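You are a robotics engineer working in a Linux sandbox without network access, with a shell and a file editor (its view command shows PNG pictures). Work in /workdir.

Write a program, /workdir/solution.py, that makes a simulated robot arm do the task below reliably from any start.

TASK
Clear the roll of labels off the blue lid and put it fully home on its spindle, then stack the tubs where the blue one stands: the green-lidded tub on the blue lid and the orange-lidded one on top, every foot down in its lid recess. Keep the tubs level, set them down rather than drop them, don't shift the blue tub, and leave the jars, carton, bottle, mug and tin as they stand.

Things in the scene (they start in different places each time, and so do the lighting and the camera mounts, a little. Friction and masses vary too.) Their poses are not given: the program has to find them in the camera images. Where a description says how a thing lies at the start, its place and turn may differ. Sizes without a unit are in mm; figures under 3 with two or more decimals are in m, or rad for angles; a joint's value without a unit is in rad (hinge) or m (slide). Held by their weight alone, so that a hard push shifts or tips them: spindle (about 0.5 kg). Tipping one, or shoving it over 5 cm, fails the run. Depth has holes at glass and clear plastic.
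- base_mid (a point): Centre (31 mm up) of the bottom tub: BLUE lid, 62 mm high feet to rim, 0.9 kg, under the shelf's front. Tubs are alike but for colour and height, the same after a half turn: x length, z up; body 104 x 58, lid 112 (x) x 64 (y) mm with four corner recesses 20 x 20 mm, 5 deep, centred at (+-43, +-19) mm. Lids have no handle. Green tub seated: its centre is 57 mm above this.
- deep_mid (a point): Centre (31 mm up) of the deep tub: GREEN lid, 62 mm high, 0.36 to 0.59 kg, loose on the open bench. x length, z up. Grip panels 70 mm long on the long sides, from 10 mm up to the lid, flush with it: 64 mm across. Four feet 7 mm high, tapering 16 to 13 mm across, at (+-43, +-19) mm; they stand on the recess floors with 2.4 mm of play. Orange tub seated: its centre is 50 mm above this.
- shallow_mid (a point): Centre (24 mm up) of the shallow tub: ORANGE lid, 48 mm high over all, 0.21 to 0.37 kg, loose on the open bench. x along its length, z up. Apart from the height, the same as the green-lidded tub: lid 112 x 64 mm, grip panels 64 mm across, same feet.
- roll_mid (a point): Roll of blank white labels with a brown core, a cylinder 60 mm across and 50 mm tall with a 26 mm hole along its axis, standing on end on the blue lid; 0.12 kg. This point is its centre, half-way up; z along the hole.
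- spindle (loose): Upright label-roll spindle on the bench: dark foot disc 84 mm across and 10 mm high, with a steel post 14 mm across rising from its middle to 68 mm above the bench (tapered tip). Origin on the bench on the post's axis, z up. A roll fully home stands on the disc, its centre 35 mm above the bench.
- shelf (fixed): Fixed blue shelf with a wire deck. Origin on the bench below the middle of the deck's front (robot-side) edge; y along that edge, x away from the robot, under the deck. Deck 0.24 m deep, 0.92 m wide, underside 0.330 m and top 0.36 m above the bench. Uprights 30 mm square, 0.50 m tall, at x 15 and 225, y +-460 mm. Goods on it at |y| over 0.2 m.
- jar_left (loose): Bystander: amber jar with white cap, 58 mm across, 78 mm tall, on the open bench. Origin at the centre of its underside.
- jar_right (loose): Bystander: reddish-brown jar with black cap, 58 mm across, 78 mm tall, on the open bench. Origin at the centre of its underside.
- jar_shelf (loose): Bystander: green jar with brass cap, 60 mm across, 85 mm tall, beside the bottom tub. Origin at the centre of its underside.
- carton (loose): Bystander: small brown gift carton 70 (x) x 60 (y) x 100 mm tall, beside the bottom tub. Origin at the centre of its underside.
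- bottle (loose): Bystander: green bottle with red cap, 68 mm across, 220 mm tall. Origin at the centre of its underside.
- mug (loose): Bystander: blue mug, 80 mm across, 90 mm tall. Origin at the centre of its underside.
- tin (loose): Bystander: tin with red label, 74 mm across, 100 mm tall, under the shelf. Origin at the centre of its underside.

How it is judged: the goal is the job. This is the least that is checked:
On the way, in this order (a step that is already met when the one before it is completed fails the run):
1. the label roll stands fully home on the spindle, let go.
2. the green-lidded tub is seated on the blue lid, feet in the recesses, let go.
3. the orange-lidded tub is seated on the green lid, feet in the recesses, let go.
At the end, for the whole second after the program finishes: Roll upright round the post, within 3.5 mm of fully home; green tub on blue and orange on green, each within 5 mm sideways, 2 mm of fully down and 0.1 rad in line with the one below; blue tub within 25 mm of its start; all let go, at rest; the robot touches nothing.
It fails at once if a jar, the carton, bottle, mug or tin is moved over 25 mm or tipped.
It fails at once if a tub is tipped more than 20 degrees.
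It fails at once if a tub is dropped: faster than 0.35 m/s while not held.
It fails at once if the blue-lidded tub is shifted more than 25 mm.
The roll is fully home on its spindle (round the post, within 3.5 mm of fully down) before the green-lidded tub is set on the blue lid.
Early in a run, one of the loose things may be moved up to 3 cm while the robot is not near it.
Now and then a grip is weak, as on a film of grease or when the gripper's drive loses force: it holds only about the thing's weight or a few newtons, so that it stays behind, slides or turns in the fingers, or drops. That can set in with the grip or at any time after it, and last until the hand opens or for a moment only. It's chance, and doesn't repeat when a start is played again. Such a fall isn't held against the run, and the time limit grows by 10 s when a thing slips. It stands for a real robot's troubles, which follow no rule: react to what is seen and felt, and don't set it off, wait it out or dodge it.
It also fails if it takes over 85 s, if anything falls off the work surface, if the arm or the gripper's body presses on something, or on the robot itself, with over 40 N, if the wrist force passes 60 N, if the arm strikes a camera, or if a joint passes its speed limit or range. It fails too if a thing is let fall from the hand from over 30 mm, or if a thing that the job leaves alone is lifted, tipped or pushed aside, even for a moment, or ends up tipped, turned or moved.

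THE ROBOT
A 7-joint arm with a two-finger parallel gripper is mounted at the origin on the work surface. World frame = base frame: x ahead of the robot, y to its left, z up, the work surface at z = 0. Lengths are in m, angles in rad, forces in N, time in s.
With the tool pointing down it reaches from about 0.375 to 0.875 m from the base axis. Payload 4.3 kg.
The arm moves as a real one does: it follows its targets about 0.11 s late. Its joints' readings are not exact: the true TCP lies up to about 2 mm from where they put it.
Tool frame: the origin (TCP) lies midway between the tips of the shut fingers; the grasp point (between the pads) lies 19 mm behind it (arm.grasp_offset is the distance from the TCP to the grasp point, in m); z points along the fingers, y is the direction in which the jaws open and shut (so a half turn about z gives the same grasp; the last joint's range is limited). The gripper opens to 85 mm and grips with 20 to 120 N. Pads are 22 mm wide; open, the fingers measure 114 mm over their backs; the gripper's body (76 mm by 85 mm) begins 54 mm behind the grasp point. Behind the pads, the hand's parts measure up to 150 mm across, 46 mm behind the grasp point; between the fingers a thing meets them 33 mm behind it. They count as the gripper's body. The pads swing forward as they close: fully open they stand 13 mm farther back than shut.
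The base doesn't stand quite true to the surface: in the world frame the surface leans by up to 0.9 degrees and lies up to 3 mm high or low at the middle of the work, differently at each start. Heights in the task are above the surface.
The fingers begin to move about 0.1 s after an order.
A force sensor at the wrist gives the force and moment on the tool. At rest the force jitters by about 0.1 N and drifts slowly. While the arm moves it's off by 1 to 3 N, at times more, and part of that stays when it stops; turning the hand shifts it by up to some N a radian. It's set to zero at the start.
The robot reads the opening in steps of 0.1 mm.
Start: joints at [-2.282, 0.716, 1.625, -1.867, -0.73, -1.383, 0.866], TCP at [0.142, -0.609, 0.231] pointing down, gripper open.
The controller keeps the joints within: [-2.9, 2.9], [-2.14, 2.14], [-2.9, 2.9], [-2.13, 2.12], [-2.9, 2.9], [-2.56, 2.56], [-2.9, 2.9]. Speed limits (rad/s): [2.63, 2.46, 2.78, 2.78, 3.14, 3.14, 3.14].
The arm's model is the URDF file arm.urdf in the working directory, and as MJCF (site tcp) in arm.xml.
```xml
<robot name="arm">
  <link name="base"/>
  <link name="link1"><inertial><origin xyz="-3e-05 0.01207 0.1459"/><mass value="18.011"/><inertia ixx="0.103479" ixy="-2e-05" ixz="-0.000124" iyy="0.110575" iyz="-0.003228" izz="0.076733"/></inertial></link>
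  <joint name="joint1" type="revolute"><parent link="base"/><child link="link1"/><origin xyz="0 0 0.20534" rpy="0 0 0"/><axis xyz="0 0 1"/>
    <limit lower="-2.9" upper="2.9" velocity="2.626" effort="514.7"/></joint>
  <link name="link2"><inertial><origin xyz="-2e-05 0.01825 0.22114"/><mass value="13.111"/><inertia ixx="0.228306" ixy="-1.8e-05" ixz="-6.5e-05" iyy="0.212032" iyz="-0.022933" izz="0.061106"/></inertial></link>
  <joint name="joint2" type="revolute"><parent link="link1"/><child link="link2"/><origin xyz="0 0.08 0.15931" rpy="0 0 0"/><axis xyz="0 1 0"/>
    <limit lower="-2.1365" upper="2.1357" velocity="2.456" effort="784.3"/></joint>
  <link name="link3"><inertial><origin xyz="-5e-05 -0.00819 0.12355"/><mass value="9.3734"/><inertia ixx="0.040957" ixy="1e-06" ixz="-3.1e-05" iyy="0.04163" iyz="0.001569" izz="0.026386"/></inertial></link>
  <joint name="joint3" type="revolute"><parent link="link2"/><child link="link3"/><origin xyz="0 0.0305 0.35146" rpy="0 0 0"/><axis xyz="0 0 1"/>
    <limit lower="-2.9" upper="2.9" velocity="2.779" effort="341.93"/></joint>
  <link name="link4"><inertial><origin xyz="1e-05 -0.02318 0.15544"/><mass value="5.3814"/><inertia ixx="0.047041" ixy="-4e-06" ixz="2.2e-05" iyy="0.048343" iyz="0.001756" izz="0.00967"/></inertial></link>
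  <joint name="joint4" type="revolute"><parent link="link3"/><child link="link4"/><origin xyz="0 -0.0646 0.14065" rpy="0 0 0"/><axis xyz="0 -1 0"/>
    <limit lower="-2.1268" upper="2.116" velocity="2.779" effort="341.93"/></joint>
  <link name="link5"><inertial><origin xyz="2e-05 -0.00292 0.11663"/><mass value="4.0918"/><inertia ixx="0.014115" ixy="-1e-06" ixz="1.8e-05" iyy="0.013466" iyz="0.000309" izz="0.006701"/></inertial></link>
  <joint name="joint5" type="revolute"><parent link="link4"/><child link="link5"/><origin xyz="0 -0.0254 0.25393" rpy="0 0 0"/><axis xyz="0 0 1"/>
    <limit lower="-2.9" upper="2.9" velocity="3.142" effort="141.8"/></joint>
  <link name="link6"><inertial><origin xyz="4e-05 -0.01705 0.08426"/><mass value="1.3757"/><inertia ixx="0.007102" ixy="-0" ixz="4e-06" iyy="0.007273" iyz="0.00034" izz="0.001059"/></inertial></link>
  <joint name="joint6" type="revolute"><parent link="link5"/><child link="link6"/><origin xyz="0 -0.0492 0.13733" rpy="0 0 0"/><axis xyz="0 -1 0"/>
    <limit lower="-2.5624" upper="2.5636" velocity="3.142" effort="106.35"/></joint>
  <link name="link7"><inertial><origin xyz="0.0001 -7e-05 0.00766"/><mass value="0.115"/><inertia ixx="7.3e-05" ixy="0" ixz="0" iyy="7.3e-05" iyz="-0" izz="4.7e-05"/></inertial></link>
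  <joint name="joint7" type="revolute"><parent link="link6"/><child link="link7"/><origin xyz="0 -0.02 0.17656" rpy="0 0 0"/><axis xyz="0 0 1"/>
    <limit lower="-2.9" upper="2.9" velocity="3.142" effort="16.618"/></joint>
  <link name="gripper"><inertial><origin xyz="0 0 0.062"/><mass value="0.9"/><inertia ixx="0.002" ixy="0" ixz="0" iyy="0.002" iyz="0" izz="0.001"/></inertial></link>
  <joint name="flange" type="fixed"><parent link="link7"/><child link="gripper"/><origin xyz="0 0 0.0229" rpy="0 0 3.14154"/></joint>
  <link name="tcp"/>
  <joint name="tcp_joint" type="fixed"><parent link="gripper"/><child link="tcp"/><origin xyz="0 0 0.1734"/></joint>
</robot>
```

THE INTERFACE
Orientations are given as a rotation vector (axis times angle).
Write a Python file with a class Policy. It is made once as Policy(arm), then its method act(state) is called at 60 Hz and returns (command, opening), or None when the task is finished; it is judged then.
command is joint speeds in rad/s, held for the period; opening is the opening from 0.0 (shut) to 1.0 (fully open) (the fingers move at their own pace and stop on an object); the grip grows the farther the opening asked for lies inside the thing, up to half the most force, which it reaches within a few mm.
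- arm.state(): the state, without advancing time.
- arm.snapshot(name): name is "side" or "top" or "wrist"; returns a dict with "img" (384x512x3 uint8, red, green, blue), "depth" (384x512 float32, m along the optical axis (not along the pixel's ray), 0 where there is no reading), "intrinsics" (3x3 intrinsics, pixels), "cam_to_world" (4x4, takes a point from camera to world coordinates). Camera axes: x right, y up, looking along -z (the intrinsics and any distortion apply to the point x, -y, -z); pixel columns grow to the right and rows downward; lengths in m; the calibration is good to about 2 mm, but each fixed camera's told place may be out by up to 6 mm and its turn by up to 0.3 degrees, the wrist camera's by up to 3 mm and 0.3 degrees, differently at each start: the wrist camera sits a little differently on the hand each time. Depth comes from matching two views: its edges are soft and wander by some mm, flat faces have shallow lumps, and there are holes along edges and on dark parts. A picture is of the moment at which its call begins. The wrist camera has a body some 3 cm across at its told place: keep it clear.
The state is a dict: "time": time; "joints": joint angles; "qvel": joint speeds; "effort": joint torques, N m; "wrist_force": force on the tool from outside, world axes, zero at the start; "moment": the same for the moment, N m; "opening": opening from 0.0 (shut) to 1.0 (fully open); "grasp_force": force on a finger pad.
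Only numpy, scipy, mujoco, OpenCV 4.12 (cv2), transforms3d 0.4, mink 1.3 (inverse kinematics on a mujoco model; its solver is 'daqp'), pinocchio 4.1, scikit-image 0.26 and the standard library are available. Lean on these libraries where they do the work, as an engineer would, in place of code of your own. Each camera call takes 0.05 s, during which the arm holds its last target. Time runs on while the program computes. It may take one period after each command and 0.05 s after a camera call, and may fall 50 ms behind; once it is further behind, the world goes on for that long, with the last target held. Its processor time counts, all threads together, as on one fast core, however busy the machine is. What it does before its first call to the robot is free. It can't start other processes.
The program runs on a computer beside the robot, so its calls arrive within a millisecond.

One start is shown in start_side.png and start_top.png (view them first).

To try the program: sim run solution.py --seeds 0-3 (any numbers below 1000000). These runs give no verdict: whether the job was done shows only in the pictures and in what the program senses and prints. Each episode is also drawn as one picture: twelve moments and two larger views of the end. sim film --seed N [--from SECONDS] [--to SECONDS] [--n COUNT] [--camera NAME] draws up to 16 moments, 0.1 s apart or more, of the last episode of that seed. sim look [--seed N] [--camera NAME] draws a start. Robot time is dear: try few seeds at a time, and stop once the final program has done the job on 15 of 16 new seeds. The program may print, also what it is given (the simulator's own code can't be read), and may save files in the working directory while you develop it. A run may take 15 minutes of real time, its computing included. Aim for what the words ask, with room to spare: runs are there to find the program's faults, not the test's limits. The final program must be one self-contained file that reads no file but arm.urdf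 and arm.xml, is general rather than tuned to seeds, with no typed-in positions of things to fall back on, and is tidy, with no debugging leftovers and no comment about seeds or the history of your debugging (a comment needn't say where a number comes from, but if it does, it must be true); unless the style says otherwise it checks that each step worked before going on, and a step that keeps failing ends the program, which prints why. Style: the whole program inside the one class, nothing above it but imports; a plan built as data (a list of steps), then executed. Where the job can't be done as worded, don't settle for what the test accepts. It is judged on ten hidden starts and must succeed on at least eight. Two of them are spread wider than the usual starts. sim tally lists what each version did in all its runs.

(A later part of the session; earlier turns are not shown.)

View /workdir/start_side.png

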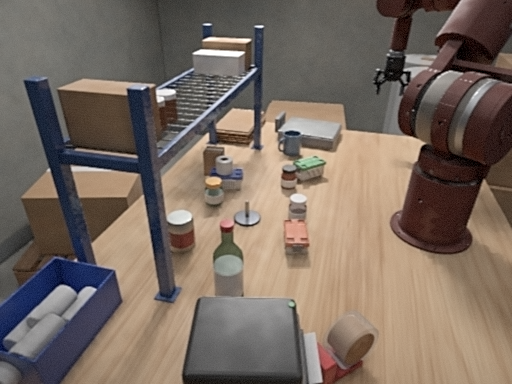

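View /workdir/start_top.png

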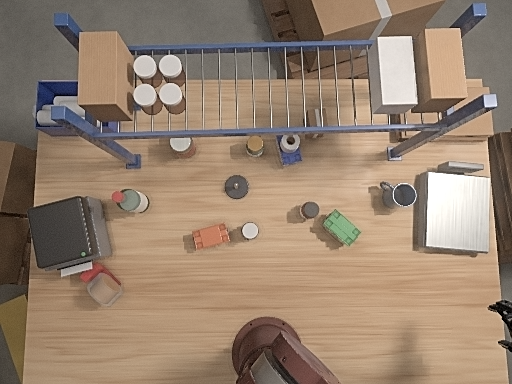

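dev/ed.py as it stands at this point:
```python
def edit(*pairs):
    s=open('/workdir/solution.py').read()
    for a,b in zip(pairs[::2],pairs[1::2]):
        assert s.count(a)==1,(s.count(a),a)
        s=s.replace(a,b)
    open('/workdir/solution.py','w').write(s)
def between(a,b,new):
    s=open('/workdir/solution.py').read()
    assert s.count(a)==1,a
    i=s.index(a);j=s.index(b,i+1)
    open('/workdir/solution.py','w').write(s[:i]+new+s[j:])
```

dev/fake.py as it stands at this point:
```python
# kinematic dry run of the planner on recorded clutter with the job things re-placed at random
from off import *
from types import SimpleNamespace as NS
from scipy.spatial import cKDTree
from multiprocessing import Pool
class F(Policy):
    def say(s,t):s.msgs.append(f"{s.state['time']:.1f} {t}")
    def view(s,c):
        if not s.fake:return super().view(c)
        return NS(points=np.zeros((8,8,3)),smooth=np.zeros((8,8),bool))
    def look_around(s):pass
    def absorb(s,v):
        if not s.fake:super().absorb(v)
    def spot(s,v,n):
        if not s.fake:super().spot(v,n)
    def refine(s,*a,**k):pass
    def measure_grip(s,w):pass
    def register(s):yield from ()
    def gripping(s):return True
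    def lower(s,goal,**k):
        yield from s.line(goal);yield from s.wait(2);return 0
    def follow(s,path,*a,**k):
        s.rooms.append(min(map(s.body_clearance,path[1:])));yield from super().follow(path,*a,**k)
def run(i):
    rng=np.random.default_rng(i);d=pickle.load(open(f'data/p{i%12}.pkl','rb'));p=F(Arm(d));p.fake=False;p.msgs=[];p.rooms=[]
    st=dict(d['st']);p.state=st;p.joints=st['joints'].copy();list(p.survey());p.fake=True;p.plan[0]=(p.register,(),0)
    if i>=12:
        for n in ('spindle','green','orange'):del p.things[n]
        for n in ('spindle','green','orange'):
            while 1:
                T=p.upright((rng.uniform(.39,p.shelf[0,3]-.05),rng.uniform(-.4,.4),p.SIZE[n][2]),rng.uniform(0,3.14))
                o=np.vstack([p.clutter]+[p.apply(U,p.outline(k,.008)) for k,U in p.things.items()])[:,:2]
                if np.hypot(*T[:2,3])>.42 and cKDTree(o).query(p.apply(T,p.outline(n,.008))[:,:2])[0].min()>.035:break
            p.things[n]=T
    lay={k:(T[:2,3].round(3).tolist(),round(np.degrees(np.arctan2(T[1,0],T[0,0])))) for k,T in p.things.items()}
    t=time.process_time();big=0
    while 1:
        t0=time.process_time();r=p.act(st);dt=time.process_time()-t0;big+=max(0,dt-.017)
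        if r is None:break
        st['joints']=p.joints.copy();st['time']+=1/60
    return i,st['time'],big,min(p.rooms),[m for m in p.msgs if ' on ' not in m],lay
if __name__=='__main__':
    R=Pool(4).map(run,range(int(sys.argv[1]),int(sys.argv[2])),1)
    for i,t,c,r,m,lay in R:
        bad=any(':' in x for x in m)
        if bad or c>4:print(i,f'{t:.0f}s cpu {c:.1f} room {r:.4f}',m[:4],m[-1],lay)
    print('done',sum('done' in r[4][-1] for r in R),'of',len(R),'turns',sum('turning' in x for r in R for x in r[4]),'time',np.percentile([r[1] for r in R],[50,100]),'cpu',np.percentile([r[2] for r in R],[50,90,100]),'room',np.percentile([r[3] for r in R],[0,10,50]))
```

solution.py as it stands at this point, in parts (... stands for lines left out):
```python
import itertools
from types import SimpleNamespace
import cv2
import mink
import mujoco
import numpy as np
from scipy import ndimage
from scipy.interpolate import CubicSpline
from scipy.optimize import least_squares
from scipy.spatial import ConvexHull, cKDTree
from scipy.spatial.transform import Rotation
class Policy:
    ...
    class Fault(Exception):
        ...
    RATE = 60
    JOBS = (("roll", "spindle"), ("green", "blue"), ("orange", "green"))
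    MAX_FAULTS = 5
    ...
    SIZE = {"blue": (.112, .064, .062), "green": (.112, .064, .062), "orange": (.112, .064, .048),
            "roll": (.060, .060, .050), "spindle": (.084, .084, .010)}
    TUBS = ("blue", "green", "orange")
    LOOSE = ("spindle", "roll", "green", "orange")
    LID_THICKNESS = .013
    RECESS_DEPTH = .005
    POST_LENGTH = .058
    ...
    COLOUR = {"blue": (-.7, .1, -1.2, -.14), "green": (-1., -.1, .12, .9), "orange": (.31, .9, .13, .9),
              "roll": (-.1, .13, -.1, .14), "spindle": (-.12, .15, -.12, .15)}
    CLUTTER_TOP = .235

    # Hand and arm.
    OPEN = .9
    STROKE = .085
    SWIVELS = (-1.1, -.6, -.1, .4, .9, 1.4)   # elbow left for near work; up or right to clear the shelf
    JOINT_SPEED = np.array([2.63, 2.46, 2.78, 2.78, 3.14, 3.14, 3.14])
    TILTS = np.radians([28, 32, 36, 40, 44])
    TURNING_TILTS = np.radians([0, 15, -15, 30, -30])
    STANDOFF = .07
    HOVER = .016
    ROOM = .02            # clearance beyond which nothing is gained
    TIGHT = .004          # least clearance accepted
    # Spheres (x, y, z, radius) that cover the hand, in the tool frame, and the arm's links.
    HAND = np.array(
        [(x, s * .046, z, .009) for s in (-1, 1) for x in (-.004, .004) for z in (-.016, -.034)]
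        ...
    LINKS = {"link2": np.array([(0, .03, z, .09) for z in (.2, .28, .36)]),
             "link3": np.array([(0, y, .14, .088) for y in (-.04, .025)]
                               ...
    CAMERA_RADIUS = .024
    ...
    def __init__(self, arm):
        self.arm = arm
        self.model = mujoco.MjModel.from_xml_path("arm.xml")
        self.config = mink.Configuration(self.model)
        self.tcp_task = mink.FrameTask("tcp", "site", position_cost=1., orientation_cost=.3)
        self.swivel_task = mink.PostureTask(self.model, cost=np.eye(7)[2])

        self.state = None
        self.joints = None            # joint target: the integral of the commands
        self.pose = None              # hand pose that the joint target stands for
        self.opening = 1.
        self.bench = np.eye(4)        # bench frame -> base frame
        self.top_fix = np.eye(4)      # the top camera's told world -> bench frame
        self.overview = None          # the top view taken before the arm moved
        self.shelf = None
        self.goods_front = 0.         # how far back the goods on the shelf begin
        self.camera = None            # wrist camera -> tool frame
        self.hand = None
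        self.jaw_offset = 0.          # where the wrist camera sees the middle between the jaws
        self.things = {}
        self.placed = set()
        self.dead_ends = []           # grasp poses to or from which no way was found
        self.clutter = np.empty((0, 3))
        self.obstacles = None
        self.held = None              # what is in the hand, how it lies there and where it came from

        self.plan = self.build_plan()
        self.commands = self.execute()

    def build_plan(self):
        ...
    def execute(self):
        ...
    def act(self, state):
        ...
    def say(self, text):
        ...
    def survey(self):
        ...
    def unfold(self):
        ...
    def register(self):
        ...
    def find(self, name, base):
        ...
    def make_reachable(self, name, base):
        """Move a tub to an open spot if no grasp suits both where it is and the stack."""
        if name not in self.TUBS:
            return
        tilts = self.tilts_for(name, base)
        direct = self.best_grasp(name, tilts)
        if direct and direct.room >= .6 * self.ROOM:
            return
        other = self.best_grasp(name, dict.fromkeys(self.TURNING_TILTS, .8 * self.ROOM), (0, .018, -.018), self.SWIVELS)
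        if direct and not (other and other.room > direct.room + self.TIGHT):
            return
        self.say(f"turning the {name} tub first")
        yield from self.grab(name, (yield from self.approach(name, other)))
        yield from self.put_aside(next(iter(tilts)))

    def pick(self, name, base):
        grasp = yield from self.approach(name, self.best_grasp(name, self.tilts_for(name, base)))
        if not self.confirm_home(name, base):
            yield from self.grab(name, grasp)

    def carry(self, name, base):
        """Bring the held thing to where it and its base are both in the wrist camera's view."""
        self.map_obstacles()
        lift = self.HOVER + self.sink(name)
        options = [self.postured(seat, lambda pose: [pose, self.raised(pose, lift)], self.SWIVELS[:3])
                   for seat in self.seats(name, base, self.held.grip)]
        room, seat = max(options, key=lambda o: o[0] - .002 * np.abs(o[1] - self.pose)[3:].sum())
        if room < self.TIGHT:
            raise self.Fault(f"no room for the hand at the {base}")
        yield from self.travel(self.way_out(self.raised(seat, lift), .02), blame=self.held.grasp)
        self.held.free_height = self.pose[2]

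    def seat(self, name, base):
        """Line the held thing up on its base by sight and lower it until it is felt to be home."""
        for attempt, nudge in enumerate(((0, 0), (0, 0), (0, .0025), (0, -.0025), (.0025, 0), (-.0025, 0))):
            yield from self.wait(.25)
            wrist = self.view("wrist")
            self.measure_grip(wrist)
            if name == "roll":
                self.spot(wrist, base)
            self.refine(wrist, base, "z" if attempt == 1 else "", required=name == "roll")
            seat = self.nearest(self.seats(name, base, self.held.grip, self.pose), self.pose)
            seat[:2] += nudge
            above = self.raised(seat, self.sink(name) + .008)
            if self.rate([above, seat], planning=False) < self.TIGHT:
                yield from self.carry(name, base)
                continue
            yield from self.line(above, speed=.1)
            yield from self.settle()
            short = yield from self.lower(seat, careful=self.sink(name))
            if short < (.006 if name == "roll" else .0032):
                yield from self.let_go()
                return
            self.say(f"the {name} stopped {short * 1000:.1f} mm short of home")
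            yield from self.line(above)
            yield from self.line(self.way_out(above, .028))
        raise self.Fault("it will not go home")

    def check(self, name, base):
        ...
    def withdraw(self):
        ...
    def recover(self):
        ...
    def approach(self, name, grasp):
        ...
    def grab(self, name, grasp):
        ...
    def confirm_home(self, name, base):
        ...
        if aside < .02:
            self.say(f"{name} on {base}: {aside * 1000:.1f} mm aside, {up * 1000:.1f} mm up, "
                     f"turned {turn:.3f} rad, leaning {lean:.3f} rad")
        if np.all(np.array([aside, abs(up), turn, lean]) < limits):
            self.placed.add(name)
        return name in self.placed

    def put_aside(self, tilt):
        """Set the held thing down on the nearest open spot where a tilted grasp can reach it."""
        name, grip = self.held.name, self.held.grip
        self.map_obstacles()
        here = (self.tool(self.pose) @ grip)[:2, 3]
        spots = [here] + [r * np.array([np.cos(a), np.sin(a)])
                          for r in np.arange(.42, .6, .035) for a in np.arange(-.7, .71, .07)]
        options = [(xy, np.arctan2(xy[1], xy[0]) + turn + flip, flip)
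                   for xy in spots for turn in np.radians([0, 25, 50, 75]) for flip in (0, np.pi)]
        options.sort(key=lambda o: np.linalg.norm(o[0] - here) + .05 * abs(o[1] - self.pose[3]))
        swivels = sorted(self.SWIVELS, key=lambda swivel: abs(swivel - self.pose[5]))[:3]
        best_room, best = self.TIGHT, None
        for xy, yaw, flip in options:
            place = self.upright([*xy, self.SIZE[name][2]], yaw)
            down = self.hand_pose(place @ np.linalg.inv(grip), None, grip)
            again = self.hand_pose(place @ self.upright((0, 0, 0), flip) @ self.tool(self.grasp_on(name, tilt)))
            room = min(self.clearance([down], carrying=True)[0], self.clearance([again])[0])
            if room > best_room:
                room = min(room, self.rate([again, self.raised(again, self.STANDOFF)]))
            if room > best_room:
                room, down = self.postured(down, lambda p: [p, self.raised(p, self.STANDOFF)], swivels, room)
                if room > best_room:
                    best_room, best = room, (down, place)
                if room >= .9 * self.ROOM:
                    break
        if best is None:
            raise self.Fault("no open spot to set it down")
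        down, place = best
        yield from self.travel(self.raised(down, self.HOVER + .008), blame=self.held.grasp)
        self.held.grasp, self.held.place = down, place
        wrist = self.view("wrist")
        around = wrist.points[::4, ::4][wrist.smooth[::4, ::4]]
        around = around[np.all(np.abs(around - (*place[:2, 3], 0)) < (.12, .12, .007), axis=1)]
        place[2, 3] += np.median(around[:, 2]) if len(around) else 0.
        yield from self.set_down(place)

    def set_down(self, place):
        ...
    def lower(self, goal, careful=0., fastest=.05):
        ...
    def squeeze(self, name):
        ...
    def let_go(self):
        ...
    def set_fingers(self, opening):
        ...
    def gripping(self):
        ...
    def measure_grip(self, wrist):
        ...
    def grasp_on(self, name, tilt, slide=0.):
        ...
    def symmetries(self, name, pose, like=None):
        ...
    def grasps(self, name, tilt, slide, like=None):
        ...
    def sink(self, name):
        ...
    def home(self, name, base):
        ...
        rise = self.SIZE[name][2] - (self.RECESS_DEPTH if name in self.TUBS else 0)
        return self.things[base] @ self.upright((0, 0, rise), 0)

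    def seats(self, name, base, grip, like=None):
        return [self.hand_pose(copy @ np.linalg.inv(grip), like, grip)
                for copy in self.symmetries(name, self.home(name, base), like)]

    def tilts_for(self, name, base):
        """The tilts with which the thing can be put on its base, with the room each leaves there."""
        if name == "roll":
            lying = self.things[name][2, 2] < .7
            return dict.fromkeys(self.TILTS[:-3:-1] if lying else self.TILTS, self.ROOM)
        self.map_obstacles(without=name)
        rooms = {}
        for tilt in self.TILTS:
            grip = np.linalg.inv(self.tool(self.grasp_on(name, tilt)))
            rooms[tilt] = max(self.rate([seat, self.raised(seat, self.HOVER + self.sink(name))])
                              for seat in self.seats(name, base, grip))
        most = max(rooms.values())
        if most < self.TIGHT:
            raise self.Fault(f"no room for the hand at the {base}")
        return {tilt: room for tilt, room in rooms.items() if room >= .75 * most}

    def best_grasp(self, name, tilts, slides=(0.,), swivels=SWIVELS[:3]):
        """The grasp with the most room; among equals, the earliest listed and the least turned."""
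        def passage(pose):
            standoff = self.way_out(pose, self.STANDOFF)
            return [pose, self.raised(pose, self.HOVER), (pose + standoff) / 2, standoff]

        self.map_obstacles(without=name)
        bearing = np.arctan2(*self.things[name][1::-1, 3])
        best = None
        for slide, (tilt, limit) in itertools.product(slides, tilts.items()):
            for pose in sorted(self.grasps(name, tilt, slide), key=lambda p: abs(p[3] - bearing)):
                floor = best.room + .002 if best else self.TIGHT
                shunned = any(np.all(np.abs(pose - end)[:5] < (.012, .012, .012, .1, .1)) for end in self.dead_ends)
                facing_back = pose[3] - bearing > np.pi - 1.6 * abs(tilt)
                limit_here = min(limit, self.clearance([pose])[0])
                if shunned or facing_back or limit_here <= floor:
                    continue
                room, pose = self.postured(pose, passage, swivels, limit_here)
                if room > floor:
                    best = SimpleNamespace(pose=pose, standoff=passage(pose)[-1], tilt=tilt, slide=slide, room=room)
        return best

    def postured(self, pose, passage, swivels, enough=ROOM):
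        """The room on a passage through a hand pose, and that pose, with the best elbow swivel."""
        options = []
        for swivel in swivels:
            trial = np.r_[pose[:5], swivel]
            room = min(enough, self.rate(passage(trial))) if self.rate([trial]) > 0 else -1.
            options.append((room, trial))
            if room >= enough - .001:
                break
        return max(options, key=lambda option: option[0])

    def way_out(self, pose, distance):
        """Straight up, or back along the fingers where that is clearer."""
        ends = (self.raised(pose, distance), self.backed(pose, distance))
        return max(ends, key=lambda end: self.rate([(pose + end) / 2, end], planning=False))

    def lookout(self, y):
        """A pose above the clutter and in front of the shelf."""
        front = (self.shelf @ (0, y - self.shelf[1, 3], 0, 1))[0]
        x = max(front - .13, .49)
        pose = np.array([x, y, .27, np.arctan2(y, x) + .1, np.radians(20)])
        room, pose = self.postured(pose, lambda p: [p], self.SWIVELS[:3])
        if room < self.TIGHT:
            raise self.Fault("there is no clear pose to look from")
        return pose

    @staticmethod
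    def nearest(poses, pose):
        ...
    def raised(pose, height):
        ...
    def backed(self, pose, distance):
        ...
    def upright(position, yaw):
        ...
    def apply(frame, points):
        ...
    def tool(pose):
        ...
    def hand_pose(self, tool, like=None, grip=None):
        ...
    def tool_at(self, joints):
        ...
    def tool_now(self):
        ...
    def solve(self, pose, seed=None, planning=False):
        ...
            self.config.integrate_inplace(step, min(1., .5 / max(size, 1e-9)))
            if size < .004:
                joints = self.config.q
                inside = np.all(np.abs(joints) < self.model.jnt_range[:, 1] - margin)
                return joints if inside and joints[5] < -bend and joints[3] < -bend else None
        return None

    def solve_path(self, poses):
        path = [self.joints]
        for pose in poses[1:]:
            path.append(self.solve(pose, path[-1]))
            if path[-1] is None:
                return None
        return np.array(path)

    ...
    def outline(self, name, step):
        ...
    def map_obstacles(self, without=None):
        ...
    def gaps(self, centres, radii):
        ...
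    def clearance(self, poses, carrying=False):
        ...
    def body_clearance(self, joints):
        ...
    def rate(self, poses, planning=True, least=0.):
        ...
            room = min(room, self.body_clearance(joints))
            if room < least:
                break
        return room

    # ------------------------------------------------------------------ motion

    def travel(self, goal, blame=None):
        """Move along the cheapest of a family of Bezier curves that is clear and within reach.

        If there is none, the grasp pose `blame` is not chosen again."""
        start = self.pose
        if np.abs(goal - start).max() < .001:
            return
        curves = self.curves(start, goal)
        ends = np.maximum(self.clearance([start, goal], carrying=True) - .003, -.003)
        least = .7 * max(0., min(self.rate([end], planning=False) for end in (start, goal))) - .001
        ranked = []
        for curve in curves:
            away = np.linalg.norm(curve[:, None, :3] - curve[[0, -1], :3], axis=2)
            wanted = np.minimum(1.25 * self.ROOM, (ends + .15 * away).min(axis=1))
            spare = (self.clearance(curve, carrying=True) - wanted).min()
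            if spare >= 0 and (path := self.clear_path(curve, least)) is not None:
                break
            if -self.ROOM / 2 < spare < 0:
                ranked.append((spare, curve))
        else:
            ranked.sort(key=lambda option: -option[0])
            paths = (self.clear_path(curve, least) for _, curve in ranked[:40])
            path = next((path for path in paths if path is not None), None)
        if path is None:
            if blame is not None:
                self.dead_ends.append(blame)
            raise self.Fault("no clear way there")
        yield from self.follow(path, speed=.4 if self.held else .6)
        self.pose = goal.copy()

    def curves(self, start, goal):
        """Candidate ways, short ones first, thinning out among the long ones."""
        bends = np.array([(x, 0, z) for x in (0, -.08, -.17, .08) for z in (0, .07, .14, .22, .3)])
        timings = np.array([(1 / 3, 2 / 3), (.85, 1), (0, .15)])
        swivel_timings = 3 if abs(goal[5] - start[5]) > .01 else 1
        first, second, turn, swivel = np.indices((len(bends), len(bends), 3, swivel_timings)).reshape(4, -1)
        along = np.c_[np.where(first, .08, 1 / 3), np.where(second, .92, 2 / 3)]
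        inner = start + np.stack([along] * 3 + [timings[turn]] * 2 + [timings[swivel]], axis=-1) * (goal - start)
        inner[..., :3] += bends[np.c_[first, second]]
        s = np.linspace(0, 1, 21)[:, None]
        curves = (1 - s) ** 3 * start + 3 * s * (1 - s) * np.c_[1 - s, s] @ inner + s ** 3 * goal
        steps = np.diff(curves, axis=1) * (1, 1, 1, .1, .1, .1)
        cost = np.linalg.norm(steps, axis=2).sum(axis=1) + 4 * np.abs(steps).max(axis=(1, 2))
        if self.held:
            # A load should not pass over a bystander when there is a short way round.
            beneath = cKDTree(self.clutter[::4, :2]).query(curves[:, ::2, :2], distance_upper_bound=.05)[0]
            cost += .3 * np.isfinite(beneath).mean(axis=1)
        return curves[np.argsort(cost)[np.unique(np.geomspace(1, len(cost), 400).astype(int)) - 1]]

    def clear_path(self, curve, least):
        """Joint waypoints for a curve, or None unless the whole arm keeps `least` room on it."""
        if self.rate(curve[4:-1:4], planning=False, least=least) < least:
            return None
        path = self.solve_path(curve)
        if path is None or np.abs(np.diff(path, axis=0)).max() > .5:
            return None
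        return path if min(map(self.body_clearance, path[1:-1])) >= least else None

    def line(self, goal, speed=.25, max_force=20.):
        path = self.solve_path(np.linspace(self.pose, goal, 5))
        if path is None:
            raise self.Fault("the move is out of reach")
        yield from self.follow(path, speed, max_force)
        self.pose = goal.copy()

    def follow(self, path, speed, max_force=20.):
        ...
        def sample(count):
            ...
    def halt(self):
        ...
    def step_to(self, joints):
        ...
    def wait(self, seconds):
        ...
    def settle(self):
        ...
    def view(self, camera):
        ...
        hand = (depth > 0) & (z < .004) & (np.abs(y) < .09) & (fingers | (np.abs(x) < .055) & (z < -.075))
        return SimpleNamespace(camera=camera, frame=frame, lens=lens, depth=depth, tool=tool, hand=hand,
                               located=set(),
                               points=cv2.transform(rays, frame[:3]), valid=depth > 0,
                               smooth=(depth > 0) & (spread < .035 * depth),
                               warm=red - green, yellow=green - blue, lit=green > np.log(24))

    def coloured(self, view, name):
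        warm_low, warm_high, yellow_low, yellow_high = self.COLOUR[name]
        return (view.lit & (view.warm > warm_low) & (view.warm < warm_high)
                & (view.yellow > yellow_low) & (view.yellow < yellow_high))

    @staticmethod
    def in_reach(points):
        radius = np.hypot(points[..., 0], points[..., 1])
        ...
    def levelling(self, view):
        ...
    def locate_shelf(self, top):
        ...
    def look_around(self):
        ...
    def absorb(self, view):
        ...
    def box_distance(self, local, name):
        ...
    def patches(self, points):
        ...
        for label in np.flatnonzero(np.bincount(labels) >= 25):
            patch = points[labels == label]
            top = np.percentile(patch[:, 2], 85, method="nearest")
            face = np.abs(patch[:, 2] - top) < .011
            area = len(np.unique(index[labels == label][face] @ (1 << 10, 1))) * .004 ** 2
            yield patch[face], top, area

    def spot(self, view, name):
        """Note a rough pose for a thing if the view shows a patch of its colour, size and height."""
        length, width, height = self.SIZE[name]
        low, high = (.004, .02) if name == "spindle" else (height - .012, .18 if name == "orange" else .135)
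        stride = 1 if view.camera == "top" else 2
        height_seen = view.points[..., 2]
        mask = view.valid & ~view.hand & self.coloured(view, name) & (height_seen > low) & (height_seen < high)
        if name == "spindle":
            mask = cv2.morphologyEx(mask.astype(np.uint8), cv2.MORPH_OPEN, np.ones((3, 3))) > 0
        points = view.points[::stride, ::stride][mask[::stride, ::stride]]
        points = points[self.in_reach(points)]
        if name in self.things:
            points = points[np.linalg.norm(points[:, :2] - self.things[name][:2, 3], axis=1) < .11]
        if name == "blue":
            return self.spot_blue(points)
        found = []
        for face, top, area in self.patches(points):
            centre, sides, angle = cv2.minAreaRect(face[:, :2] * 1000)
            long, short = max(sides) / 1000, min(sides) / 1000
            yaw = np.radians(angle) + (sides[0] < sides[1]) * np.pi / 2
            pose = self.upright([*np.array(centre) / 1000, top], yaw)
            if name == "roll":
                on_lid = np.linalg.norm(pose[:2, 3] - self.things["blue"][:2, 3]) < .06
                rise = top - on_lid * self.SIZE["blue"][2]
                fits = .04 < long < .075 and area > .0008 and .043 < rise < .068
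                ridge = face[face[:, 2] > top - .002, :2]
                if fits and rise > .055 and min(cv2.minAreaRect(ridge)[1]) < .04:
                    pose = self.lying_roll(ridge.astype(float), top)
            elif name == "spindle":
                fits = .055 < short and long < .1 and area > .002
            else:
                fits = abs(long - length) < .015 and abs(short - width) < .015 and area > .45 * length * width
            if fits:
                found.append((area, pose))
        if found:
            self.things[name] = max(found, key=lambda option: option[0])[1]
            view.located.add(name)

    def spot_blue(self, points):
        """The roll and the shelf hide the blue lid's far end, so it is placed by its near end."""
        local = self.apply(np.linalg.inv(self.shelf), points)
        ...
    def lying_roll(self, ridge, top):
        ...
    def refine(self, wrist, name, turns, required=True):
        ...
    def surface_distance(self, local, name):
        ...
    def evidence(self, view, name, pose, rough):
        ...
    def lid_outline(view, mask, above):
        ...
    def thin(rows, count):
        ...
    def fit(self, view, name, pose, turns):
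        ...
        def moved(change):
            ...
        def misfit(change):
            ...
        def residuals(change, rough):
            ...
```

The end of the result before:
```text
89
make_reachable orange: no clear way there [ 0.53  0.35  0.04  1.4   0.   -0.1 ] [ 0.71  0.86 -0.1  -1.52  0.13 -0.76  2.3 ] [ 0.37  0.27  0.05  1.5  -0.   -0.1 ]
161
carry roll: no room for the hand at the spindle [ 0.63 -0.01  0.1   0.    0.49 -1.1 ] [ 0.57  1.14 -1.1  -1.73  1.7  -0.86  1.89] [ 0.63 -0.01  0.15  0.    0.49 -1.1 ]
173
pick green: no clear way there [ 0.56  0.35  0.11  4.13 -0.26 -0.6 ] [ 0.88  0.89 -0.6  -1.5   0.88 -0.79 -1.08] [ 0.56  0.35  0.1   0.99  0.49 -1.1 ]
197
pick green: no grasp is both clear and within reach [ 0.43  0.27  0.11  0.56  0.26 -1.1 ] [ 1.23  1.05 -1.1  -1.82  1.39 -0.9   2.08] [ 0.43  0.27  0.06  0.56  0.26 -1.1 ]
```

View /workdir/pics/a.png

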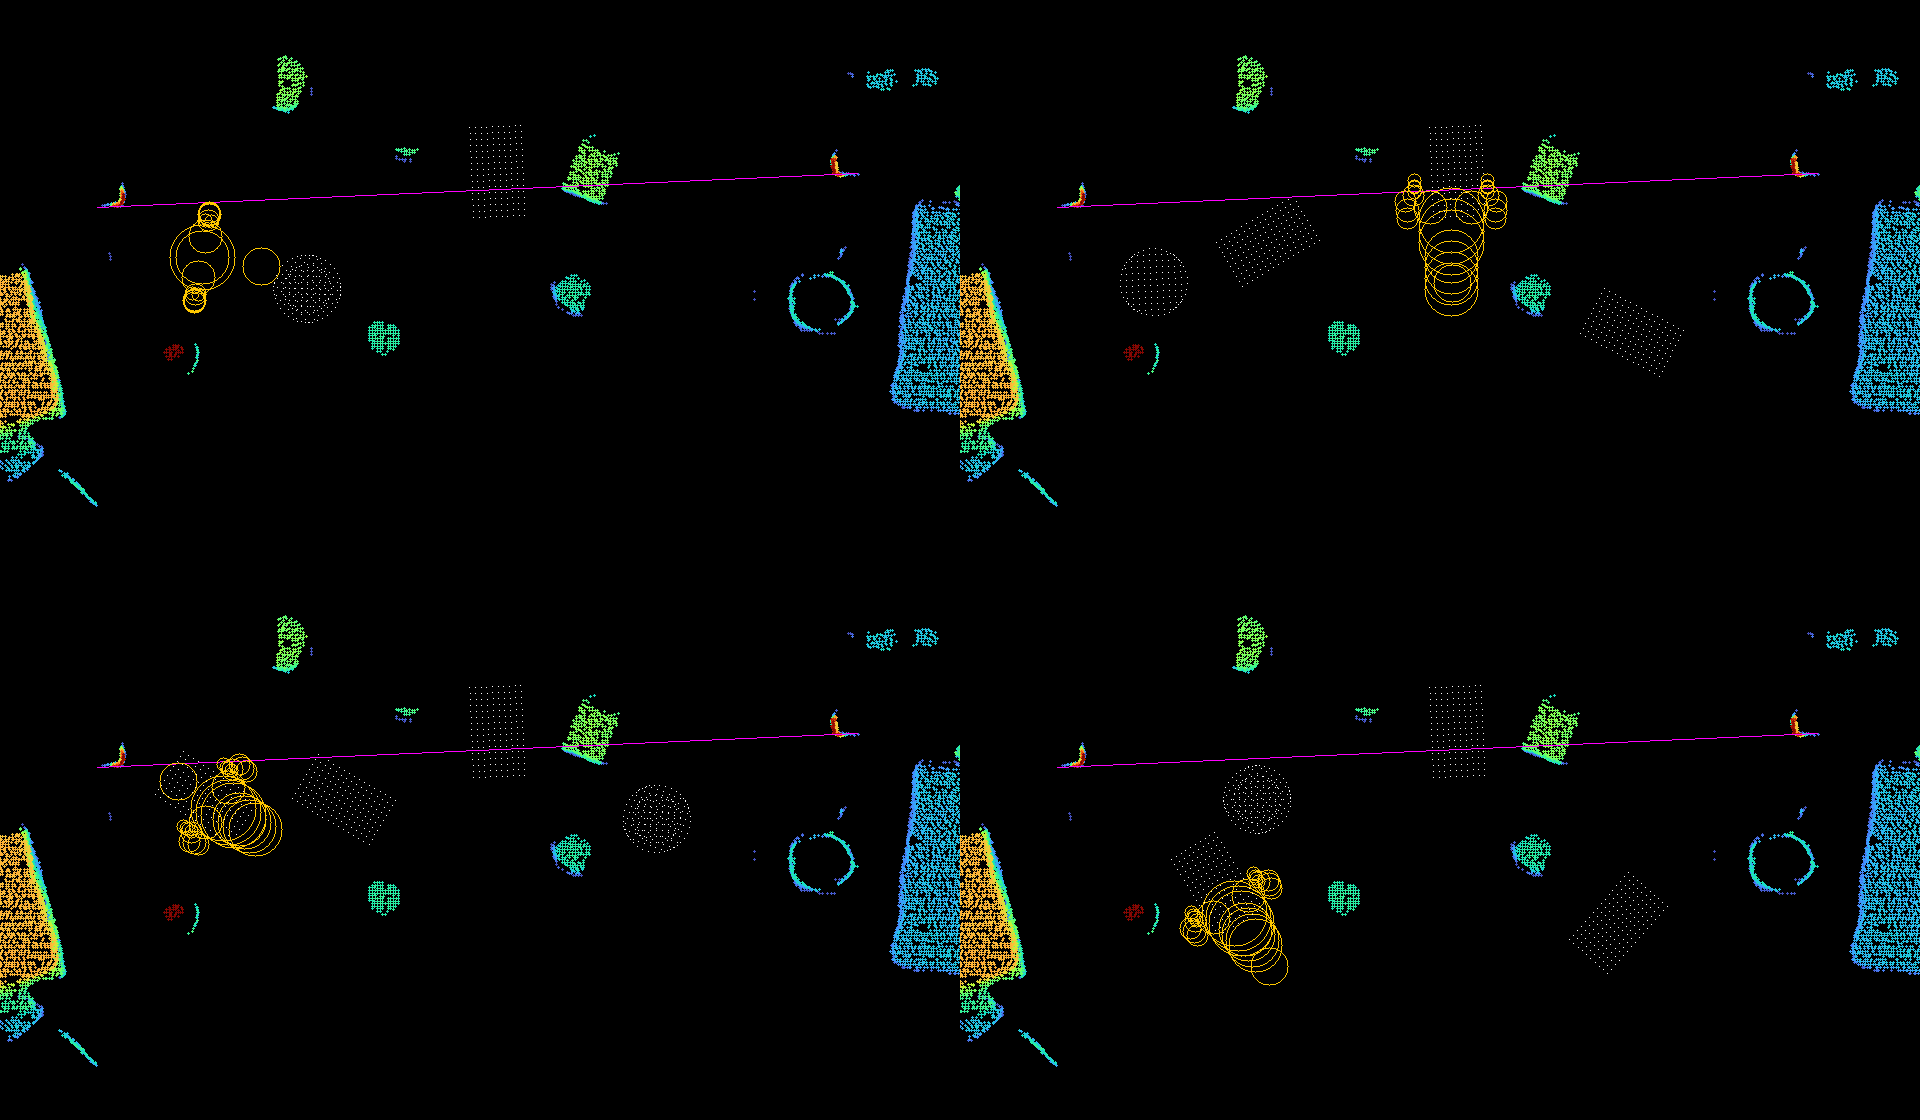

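```bash
cd /workdir/dev; python - <<'E'
from ed import *
between('    def travel(self','    def curves(self','''    def travel(self, goal, blame=None):
        """Go to a hand pose. If there is no way, the grasp pose `blame` is not chosen again."""
        for stops in self.itineraries(goal):
            paths = []
            for start, end in zip([self.pose] + stops, stops):
                paths.append(self.route(start, paths[-1][-1] if paths else self.joints, end))
                if paths[-1] is None:
                    break
            else:
                for path, stop in zip(paths, stops):
                    yield from self.follow(path, speed=.4 if self.held else .6)
                    self.pose = stop.copy()
                return
        if blame is not None:
            self.dead_ends.append(blame)
        raise self.Fault("no clear way there")

    def itineraries(self, goal):
        """Straight to the goal, or else by a stop in the open where the hand can turn."""
        yield [goal]
        for y in (np.clip(goal[1], -.2, .2), 0):
            place = self.open_air(y) - (0, 0, .06)
            before, after = np.r_[place, self.pose[3:]], np.r_[place, goal[3:]]
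            for stops in ([before], [after], [before, after]):
                if all(self.rate([stop]) >= self.ROOM for stop in stops):
                    yield stops + [goal]

    def route(self, start, joints, goal):
        """Joint waypoints along the first candidate curve that is clear and within reach, or None."""
        ends = np.maximum(self.clearance([start, goal], carrying=True) - .003, -.003)
        least = .7 * max(0., min(self.rate([end], planning=False) for end in (start, goal))) - .001
        narrow = []
        for curve in self.curves(start, goal):
            away = np.linalg.norm(curve[:, None, :3] - curve[[0, -1], :3], axis=2)
            wanted = np.minimum(1.25 * self.ROOM, (ends + .15 * away).min(axis=1))
            room = self.clearance(curve, carrying=True)
            spare = (room - wanted).min()
            if spare >= 0 and (path := self.clear_path(curve, joints, least)) is not None:
                return path
            if spare < 0 and np.all(room > np.minimum(wanted, wanted / 2)):
                narrow.append((spare, curve))
        narrow.sort(key=lambda option: -option[0])
        paths = (self.clear_path(curve, joints, least) for _, curve in narrow[:30])
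        return next((path for path in paths if path is not None), None)

''')
edit('def clear_path(self, curve, least):','def clear_path(self, curve, joints, least):',
'path = self.solve_path(curve)\n','path = self.solve_path(curve, joints)\n',
'self.solve_path(np.linspace(self.pose, goal, 5))','self.solve_path(np.linspace(self.pose, goal, 5), self.joints)',
'''    def solve_path(self, poses):
        path = [self.joints]''','''    def solve_path(self, poses, joints):
        path = [joints]''',
'np.geomspace(1, len(cost), 400)','np.geomspace(1, len(cost), 300)',
'''        bends = np.array([(x, 0, z) for x in (0, -.08, -.17, .08) for z in (0, .07, .14, .22, .3)])
''','''        bends = np.array([(x, 0, z) for x in (0, -.08, -.17, .08) for z in (0, .07, .14, .22, .3)]
                         + [(0, y, z) for y in (-.13, .13) for z in (.04, .16)])
''',
'''    def lookout(self, y):
        """A pose above the clutter and in front of the shelf."""
        front = (self.shelf @ (0, y - self.shelf[1, 3], 0, 1))[0]
        x = max(front - .13, .49)
        pose = np.array([x, y, .27, np.arctan2(y, x) + .1, np.radians(20)])
''','''    def open_air(self, y):
        """A point above the clutter and in front of the shelf."""
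        front = (self.shelf @ (0, y - self.shelf[1, 3], 0, 1))[0]
        return np.array([max(front - .13, .49), y, .27])

    def lookout(self, y):
        point = self.open_air(y)
        pose = np.r_[point, np.arctan2(y, point[0]) + .1, np.radians(20)]
''',
'''        """Move a tub to an open spot if no grasp suits both where it is and the stack."""
        if name not in self.TUBS:
            return
''','''        """Move a thing to an open spot if no grasp suits both where it is and where it must go."""
''',
'f"turning the {name} tub first"','f"moving the {name} to an open spot first"',
'''        self.say(f"moving''','''        if other is None:
            raise self.Fault("no grasp is both clear and within reach")
        self.say(f"moving''',
'TURNING_TILTS = np.radians([0, 15, -15, 30, -30])','ROLL_TILTS = np.radians([28, 32, 36, 40, 44, 22, 10])\n    TURNING_TILTS = np.radians([0, 15, -15, 30, -30, 42])',
)
between('    def carry(self','    def seat(self','''    def carry(self, name, base):
        """Bring the held thing to where it and its base are both in the wrist camera's view."""
        self.map_obstacles()
        room, seat = self.best_seat(name, base, self.held.grip)
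        if room < self.TIGHT:
            self.dead_ends.append(self.held.grasp)
            raise self.Fault(f"no room for the hand at the {base}")
        hover = self.raised(seat, self.HOVER + self.sink(name))
        yield from self.travel(self.way_out(hover, .02), blame=self.held.grasp)
        self.held.free_height = self.pose[2]

''')
between('    def tilts_for(self','    def best_grasp','''    def best_seat(self, name, base, grip):
        """The room and the hand pose for seating a thing; among equals, the least turn from here."""
        def passage(pose):
            return [pose, self.raised(pose, self.HOVER + self.sink(name))]

        best = (-1., None)
        for seat in sorted(self.seats(name, base, grip), key=lambda pose: abs(pose[3] - self.pose[3])):
            enough = min(self.ROOM, self.clearance([seat])[0])
            if enough > best[0] + .001:
                option = self.postured(seat, passage, self.SWIVELS[:3], enough)
                best = option if option[0] > best[0] + .001 else best
        return best

    def tilts_for(self, name, base):
        """The tilts with which the thing can be put on its base, with the room each leaves there."""
        self.map_obstacles(without=name)
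        tilts = self.TILTS if name in self.TUBS else self.ROLL_TILTS
        rooms = {tilt: self.best_seat(name, base, np.linalg.inv(self.tool(self.grasp_on(name, tilt))))[0]
                 for tilt in tilts}
        most = max(rooms.values())
        if most < self.TIGHT:
            raise self.Fault(f"no room for the hand at the {base}")
        return {tilt: room for tilt, room in rooms.items() if room >= .75 * most}

''')
edit('''                facing_back = pose[3] - bearing > np.pi - 1.6 * abs(tilt)
''','''                facing_back = pose[3] - bearing > np.pi - 1.6 * pose[4]
''','''                if shunned or facing_back or limit_here <= floor:''','''                if shunned or facing_back or abs(pose[4]) > .9 or limit_here <= floor:''')
between('    def put_aside(self','        self.held.grasp, self.held.place = down, place','''    def put_aside(self, tilt):
        """Set the held thing down on a nearby open spot where a grasp of this tilt can reach it."""
        self.map_obstacles()
        for _ in range(3):
            down, place = self.open_spot(tilt)
            try:
                yield from self.travel(self.raised(down, self.HOVER + .008), blame=down)
                break
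            except self.NoWay:
                pass
        else:
            raise self.Fault("no clear way to an open spot")
''')
edit('''    RATE = 60
''','''    class NoWay(Fault):
        """No clear path was found, and the arm has not moved."""

    RATE = 60
''','raise self.Fault("no clear way there")','raise self.NoWay("no clear way there")',
'''    def postured(self''','''    def open_spot(self, tilt):
        """The hand pose and the pose of the held thing for setting it down in the open."""
        name, grip = self.held.name, self.held.grip
        here = (self.tool(self.pose) @ grip)[:2, 3]
        spots = [here] + [r * np.array([np.cos(a), np.sin(a)])
                          for r in np.arange(.42, .6, .035) for a in np.arange(-.7, .71, .07)]
        options = [(xy, np.arctan2(xy[1], xy[0]) + turn + flip, flip)
                   for xy in spots for turn in np.radians([0, 25, 50, 75]) for flip in (0, np.pi)
                   if all(np.linalg.norm(xy - end[:2]) > .09 for end in self.dead_ends)]
        options.sort(key=lambda o: np.linalg.norm(o[0] - here) + .05 * (abs(o[1] - self.pose[3]) + o[2]))
        swivels = sorted(self.SWIVELS, key=lambda swivel: abs(swivel - self.pose[5]))[:3]
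        best_room, best = self.TIGHT, None
        for xy, yaw, flip in options:
            place = self.upright([*xy, self.SIZE[name][2]], yaw)
            down = self.hand_pose(place @ np.linalg.inv(grip), None, grip)
            again = self.hand_pose(place @ self.upright((0, 0, 0), flip) @ self.tool(self.grasp_on(name, tilt)))
            room = min(self.clearance([down], carrying=True)[0], self.clearance([again])[0])
            if room > best_room:
                closer = again * (.98, .98, 1, 1, 1, 1)
                room = min(room, self.rate([again, closer, self.raised(closer, self.STANDOFF)], least=best_room))
            if room > best_room:
                room, down = self.postured(down, lambda p: [p, self.raised(p, self.STANDOFF)], swivels, room)
            if room > best_room:
                best_room, best = room, (down, place)
            if best_room >= .9 * self.ROOM:
                break
        if best is None:
            raise self.Fault("no open spot to set it down")
        return best

    def postured(self''',
'# grasp poses to or from which no way was found','# hand poses to or from which no way was found',
'''    def coloured(self, view, name):
        warm_low, warm_high, yellow_low, yellow_high = self.COLOUR[name]
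''','''    def coloured(self, view, name, slack=0.):
        warm_low, warm_high, yellow_low, yellow_high = self.COLOUR[name] + slack * np.array([-1, 1, -1, 1])
''',
'''    def spot(self, view, name):
        """Note a rough pose for a thing if the view shows a patch of its colour, size and height."""''','''    def spot(self, view, name, slack=0.):
        """Note a rough pose for a thing if the view shows a patch of its colour, size and height.

        A thing that is still missing is sought again with a wider range of colour, as for glare."""''',
'~view.hand & self.coloured(view, name) &','~view.hand & self.coloured(view, name, slack) &',
'''            view.located.add(name)

    def spot_blue''','''            view.located.add(name)
        elif name not in self.things and not slack:
            self.spot(view, name, .05 if name == "spindle" else .11)

    def spot_blue''')
s=open('fake.py').read().replace("'turning' in x","'moving' in x").replace("def spot(s,v,n):\n        if not s.fake:super().spot(v,n)","def spot(s,v,*n):\n        if not s.fake:super().spot(v,*n)")
s=s.replace("f'data/p{i%12}.pkl'","f'data/p{i%12 if i<1000 else 5}.pkl'")
open('fake.py','w').write(s)
E
export OMP_NUM_THREADS=1 OPENBLAS_NUM_THREADS=1; python fake.py 0 240; python fake.py 1000 1060
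```

```text
41 39s cpu 4.0 room 0.0178 ['10.4 moving the green to an open spot first', '38.5 done'] 38.5 done {'blue': ([0.635, -0.022], 3), 'roll': ([0.619, -0.014], 133), 'spindle': ([0.554, 0.214], 23), 'green': ([0.558, 0.342], 11), 'orange': ([0.541, -0.283], 142)}
53 38s cpu 4.1 room 0.0133 ['10.3 moving the green to an open spot first', '38.2 done'] 38.2 done {'blue': ([0.635, -0.022], 3), 'roll': ([0.619, -0.014], 133), 'spindle': ([0.531, 0.153], 180), 'green': ([0.524, 0.317], 127), 'orange': ([0.404, 0.245], 67)}
89 45s cpu 4.2 room 0.0147 ['10.5 moving the green to an open spot first', '26.4 moving the orange to an open spot first', '44.6 done'] 44.6 done {'blue': ([0.635, -0.022], 3), 'roll': ([0.619, -0.014], 133), 'spindle': ([0.489, 0.216], 132), 'green': ([0.42, -0.004], 170), 'orange': ([0.528, 0.347], 80)}
145 39s cpu 4.1 room 0.0151 ['11.2 moving the green to an open spot first', '38.9 done'] 38.9 done {'blue': ([0.671, 0.033], -3), 'roll': ([0.661, 0.032], 167), 'spindle': ([0.431, 0.305], 123), 'green': ([0.57, -0.175], 77), 'orange': ([0.526, -0.301], 150)}
173 39s cpu 4.0 room 0.0139 ['10.6 moving the green to an open spot first', '39.1 done'] 39.1 done {'blue': ([0.635, -0.022], 3), 'roll': ([0.619, -0.014], 133), 'spindle': ([0.526, -0.221], 160), 'green': ([0.553, 0.342], 162), 'orange': ([0.55, 0.17], 59)}
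done 240 of 240 turns 253 time [37.625  48.6167] cpu [2.1175 2.954  4.1579] room [0.0055 0.0142 0.0174]
done 60 of 60 turns 65 time [37.1917 47.7167] cpu [2.125  3.1626 3.5914] room [0.0117 0.0142 0.0183]
```

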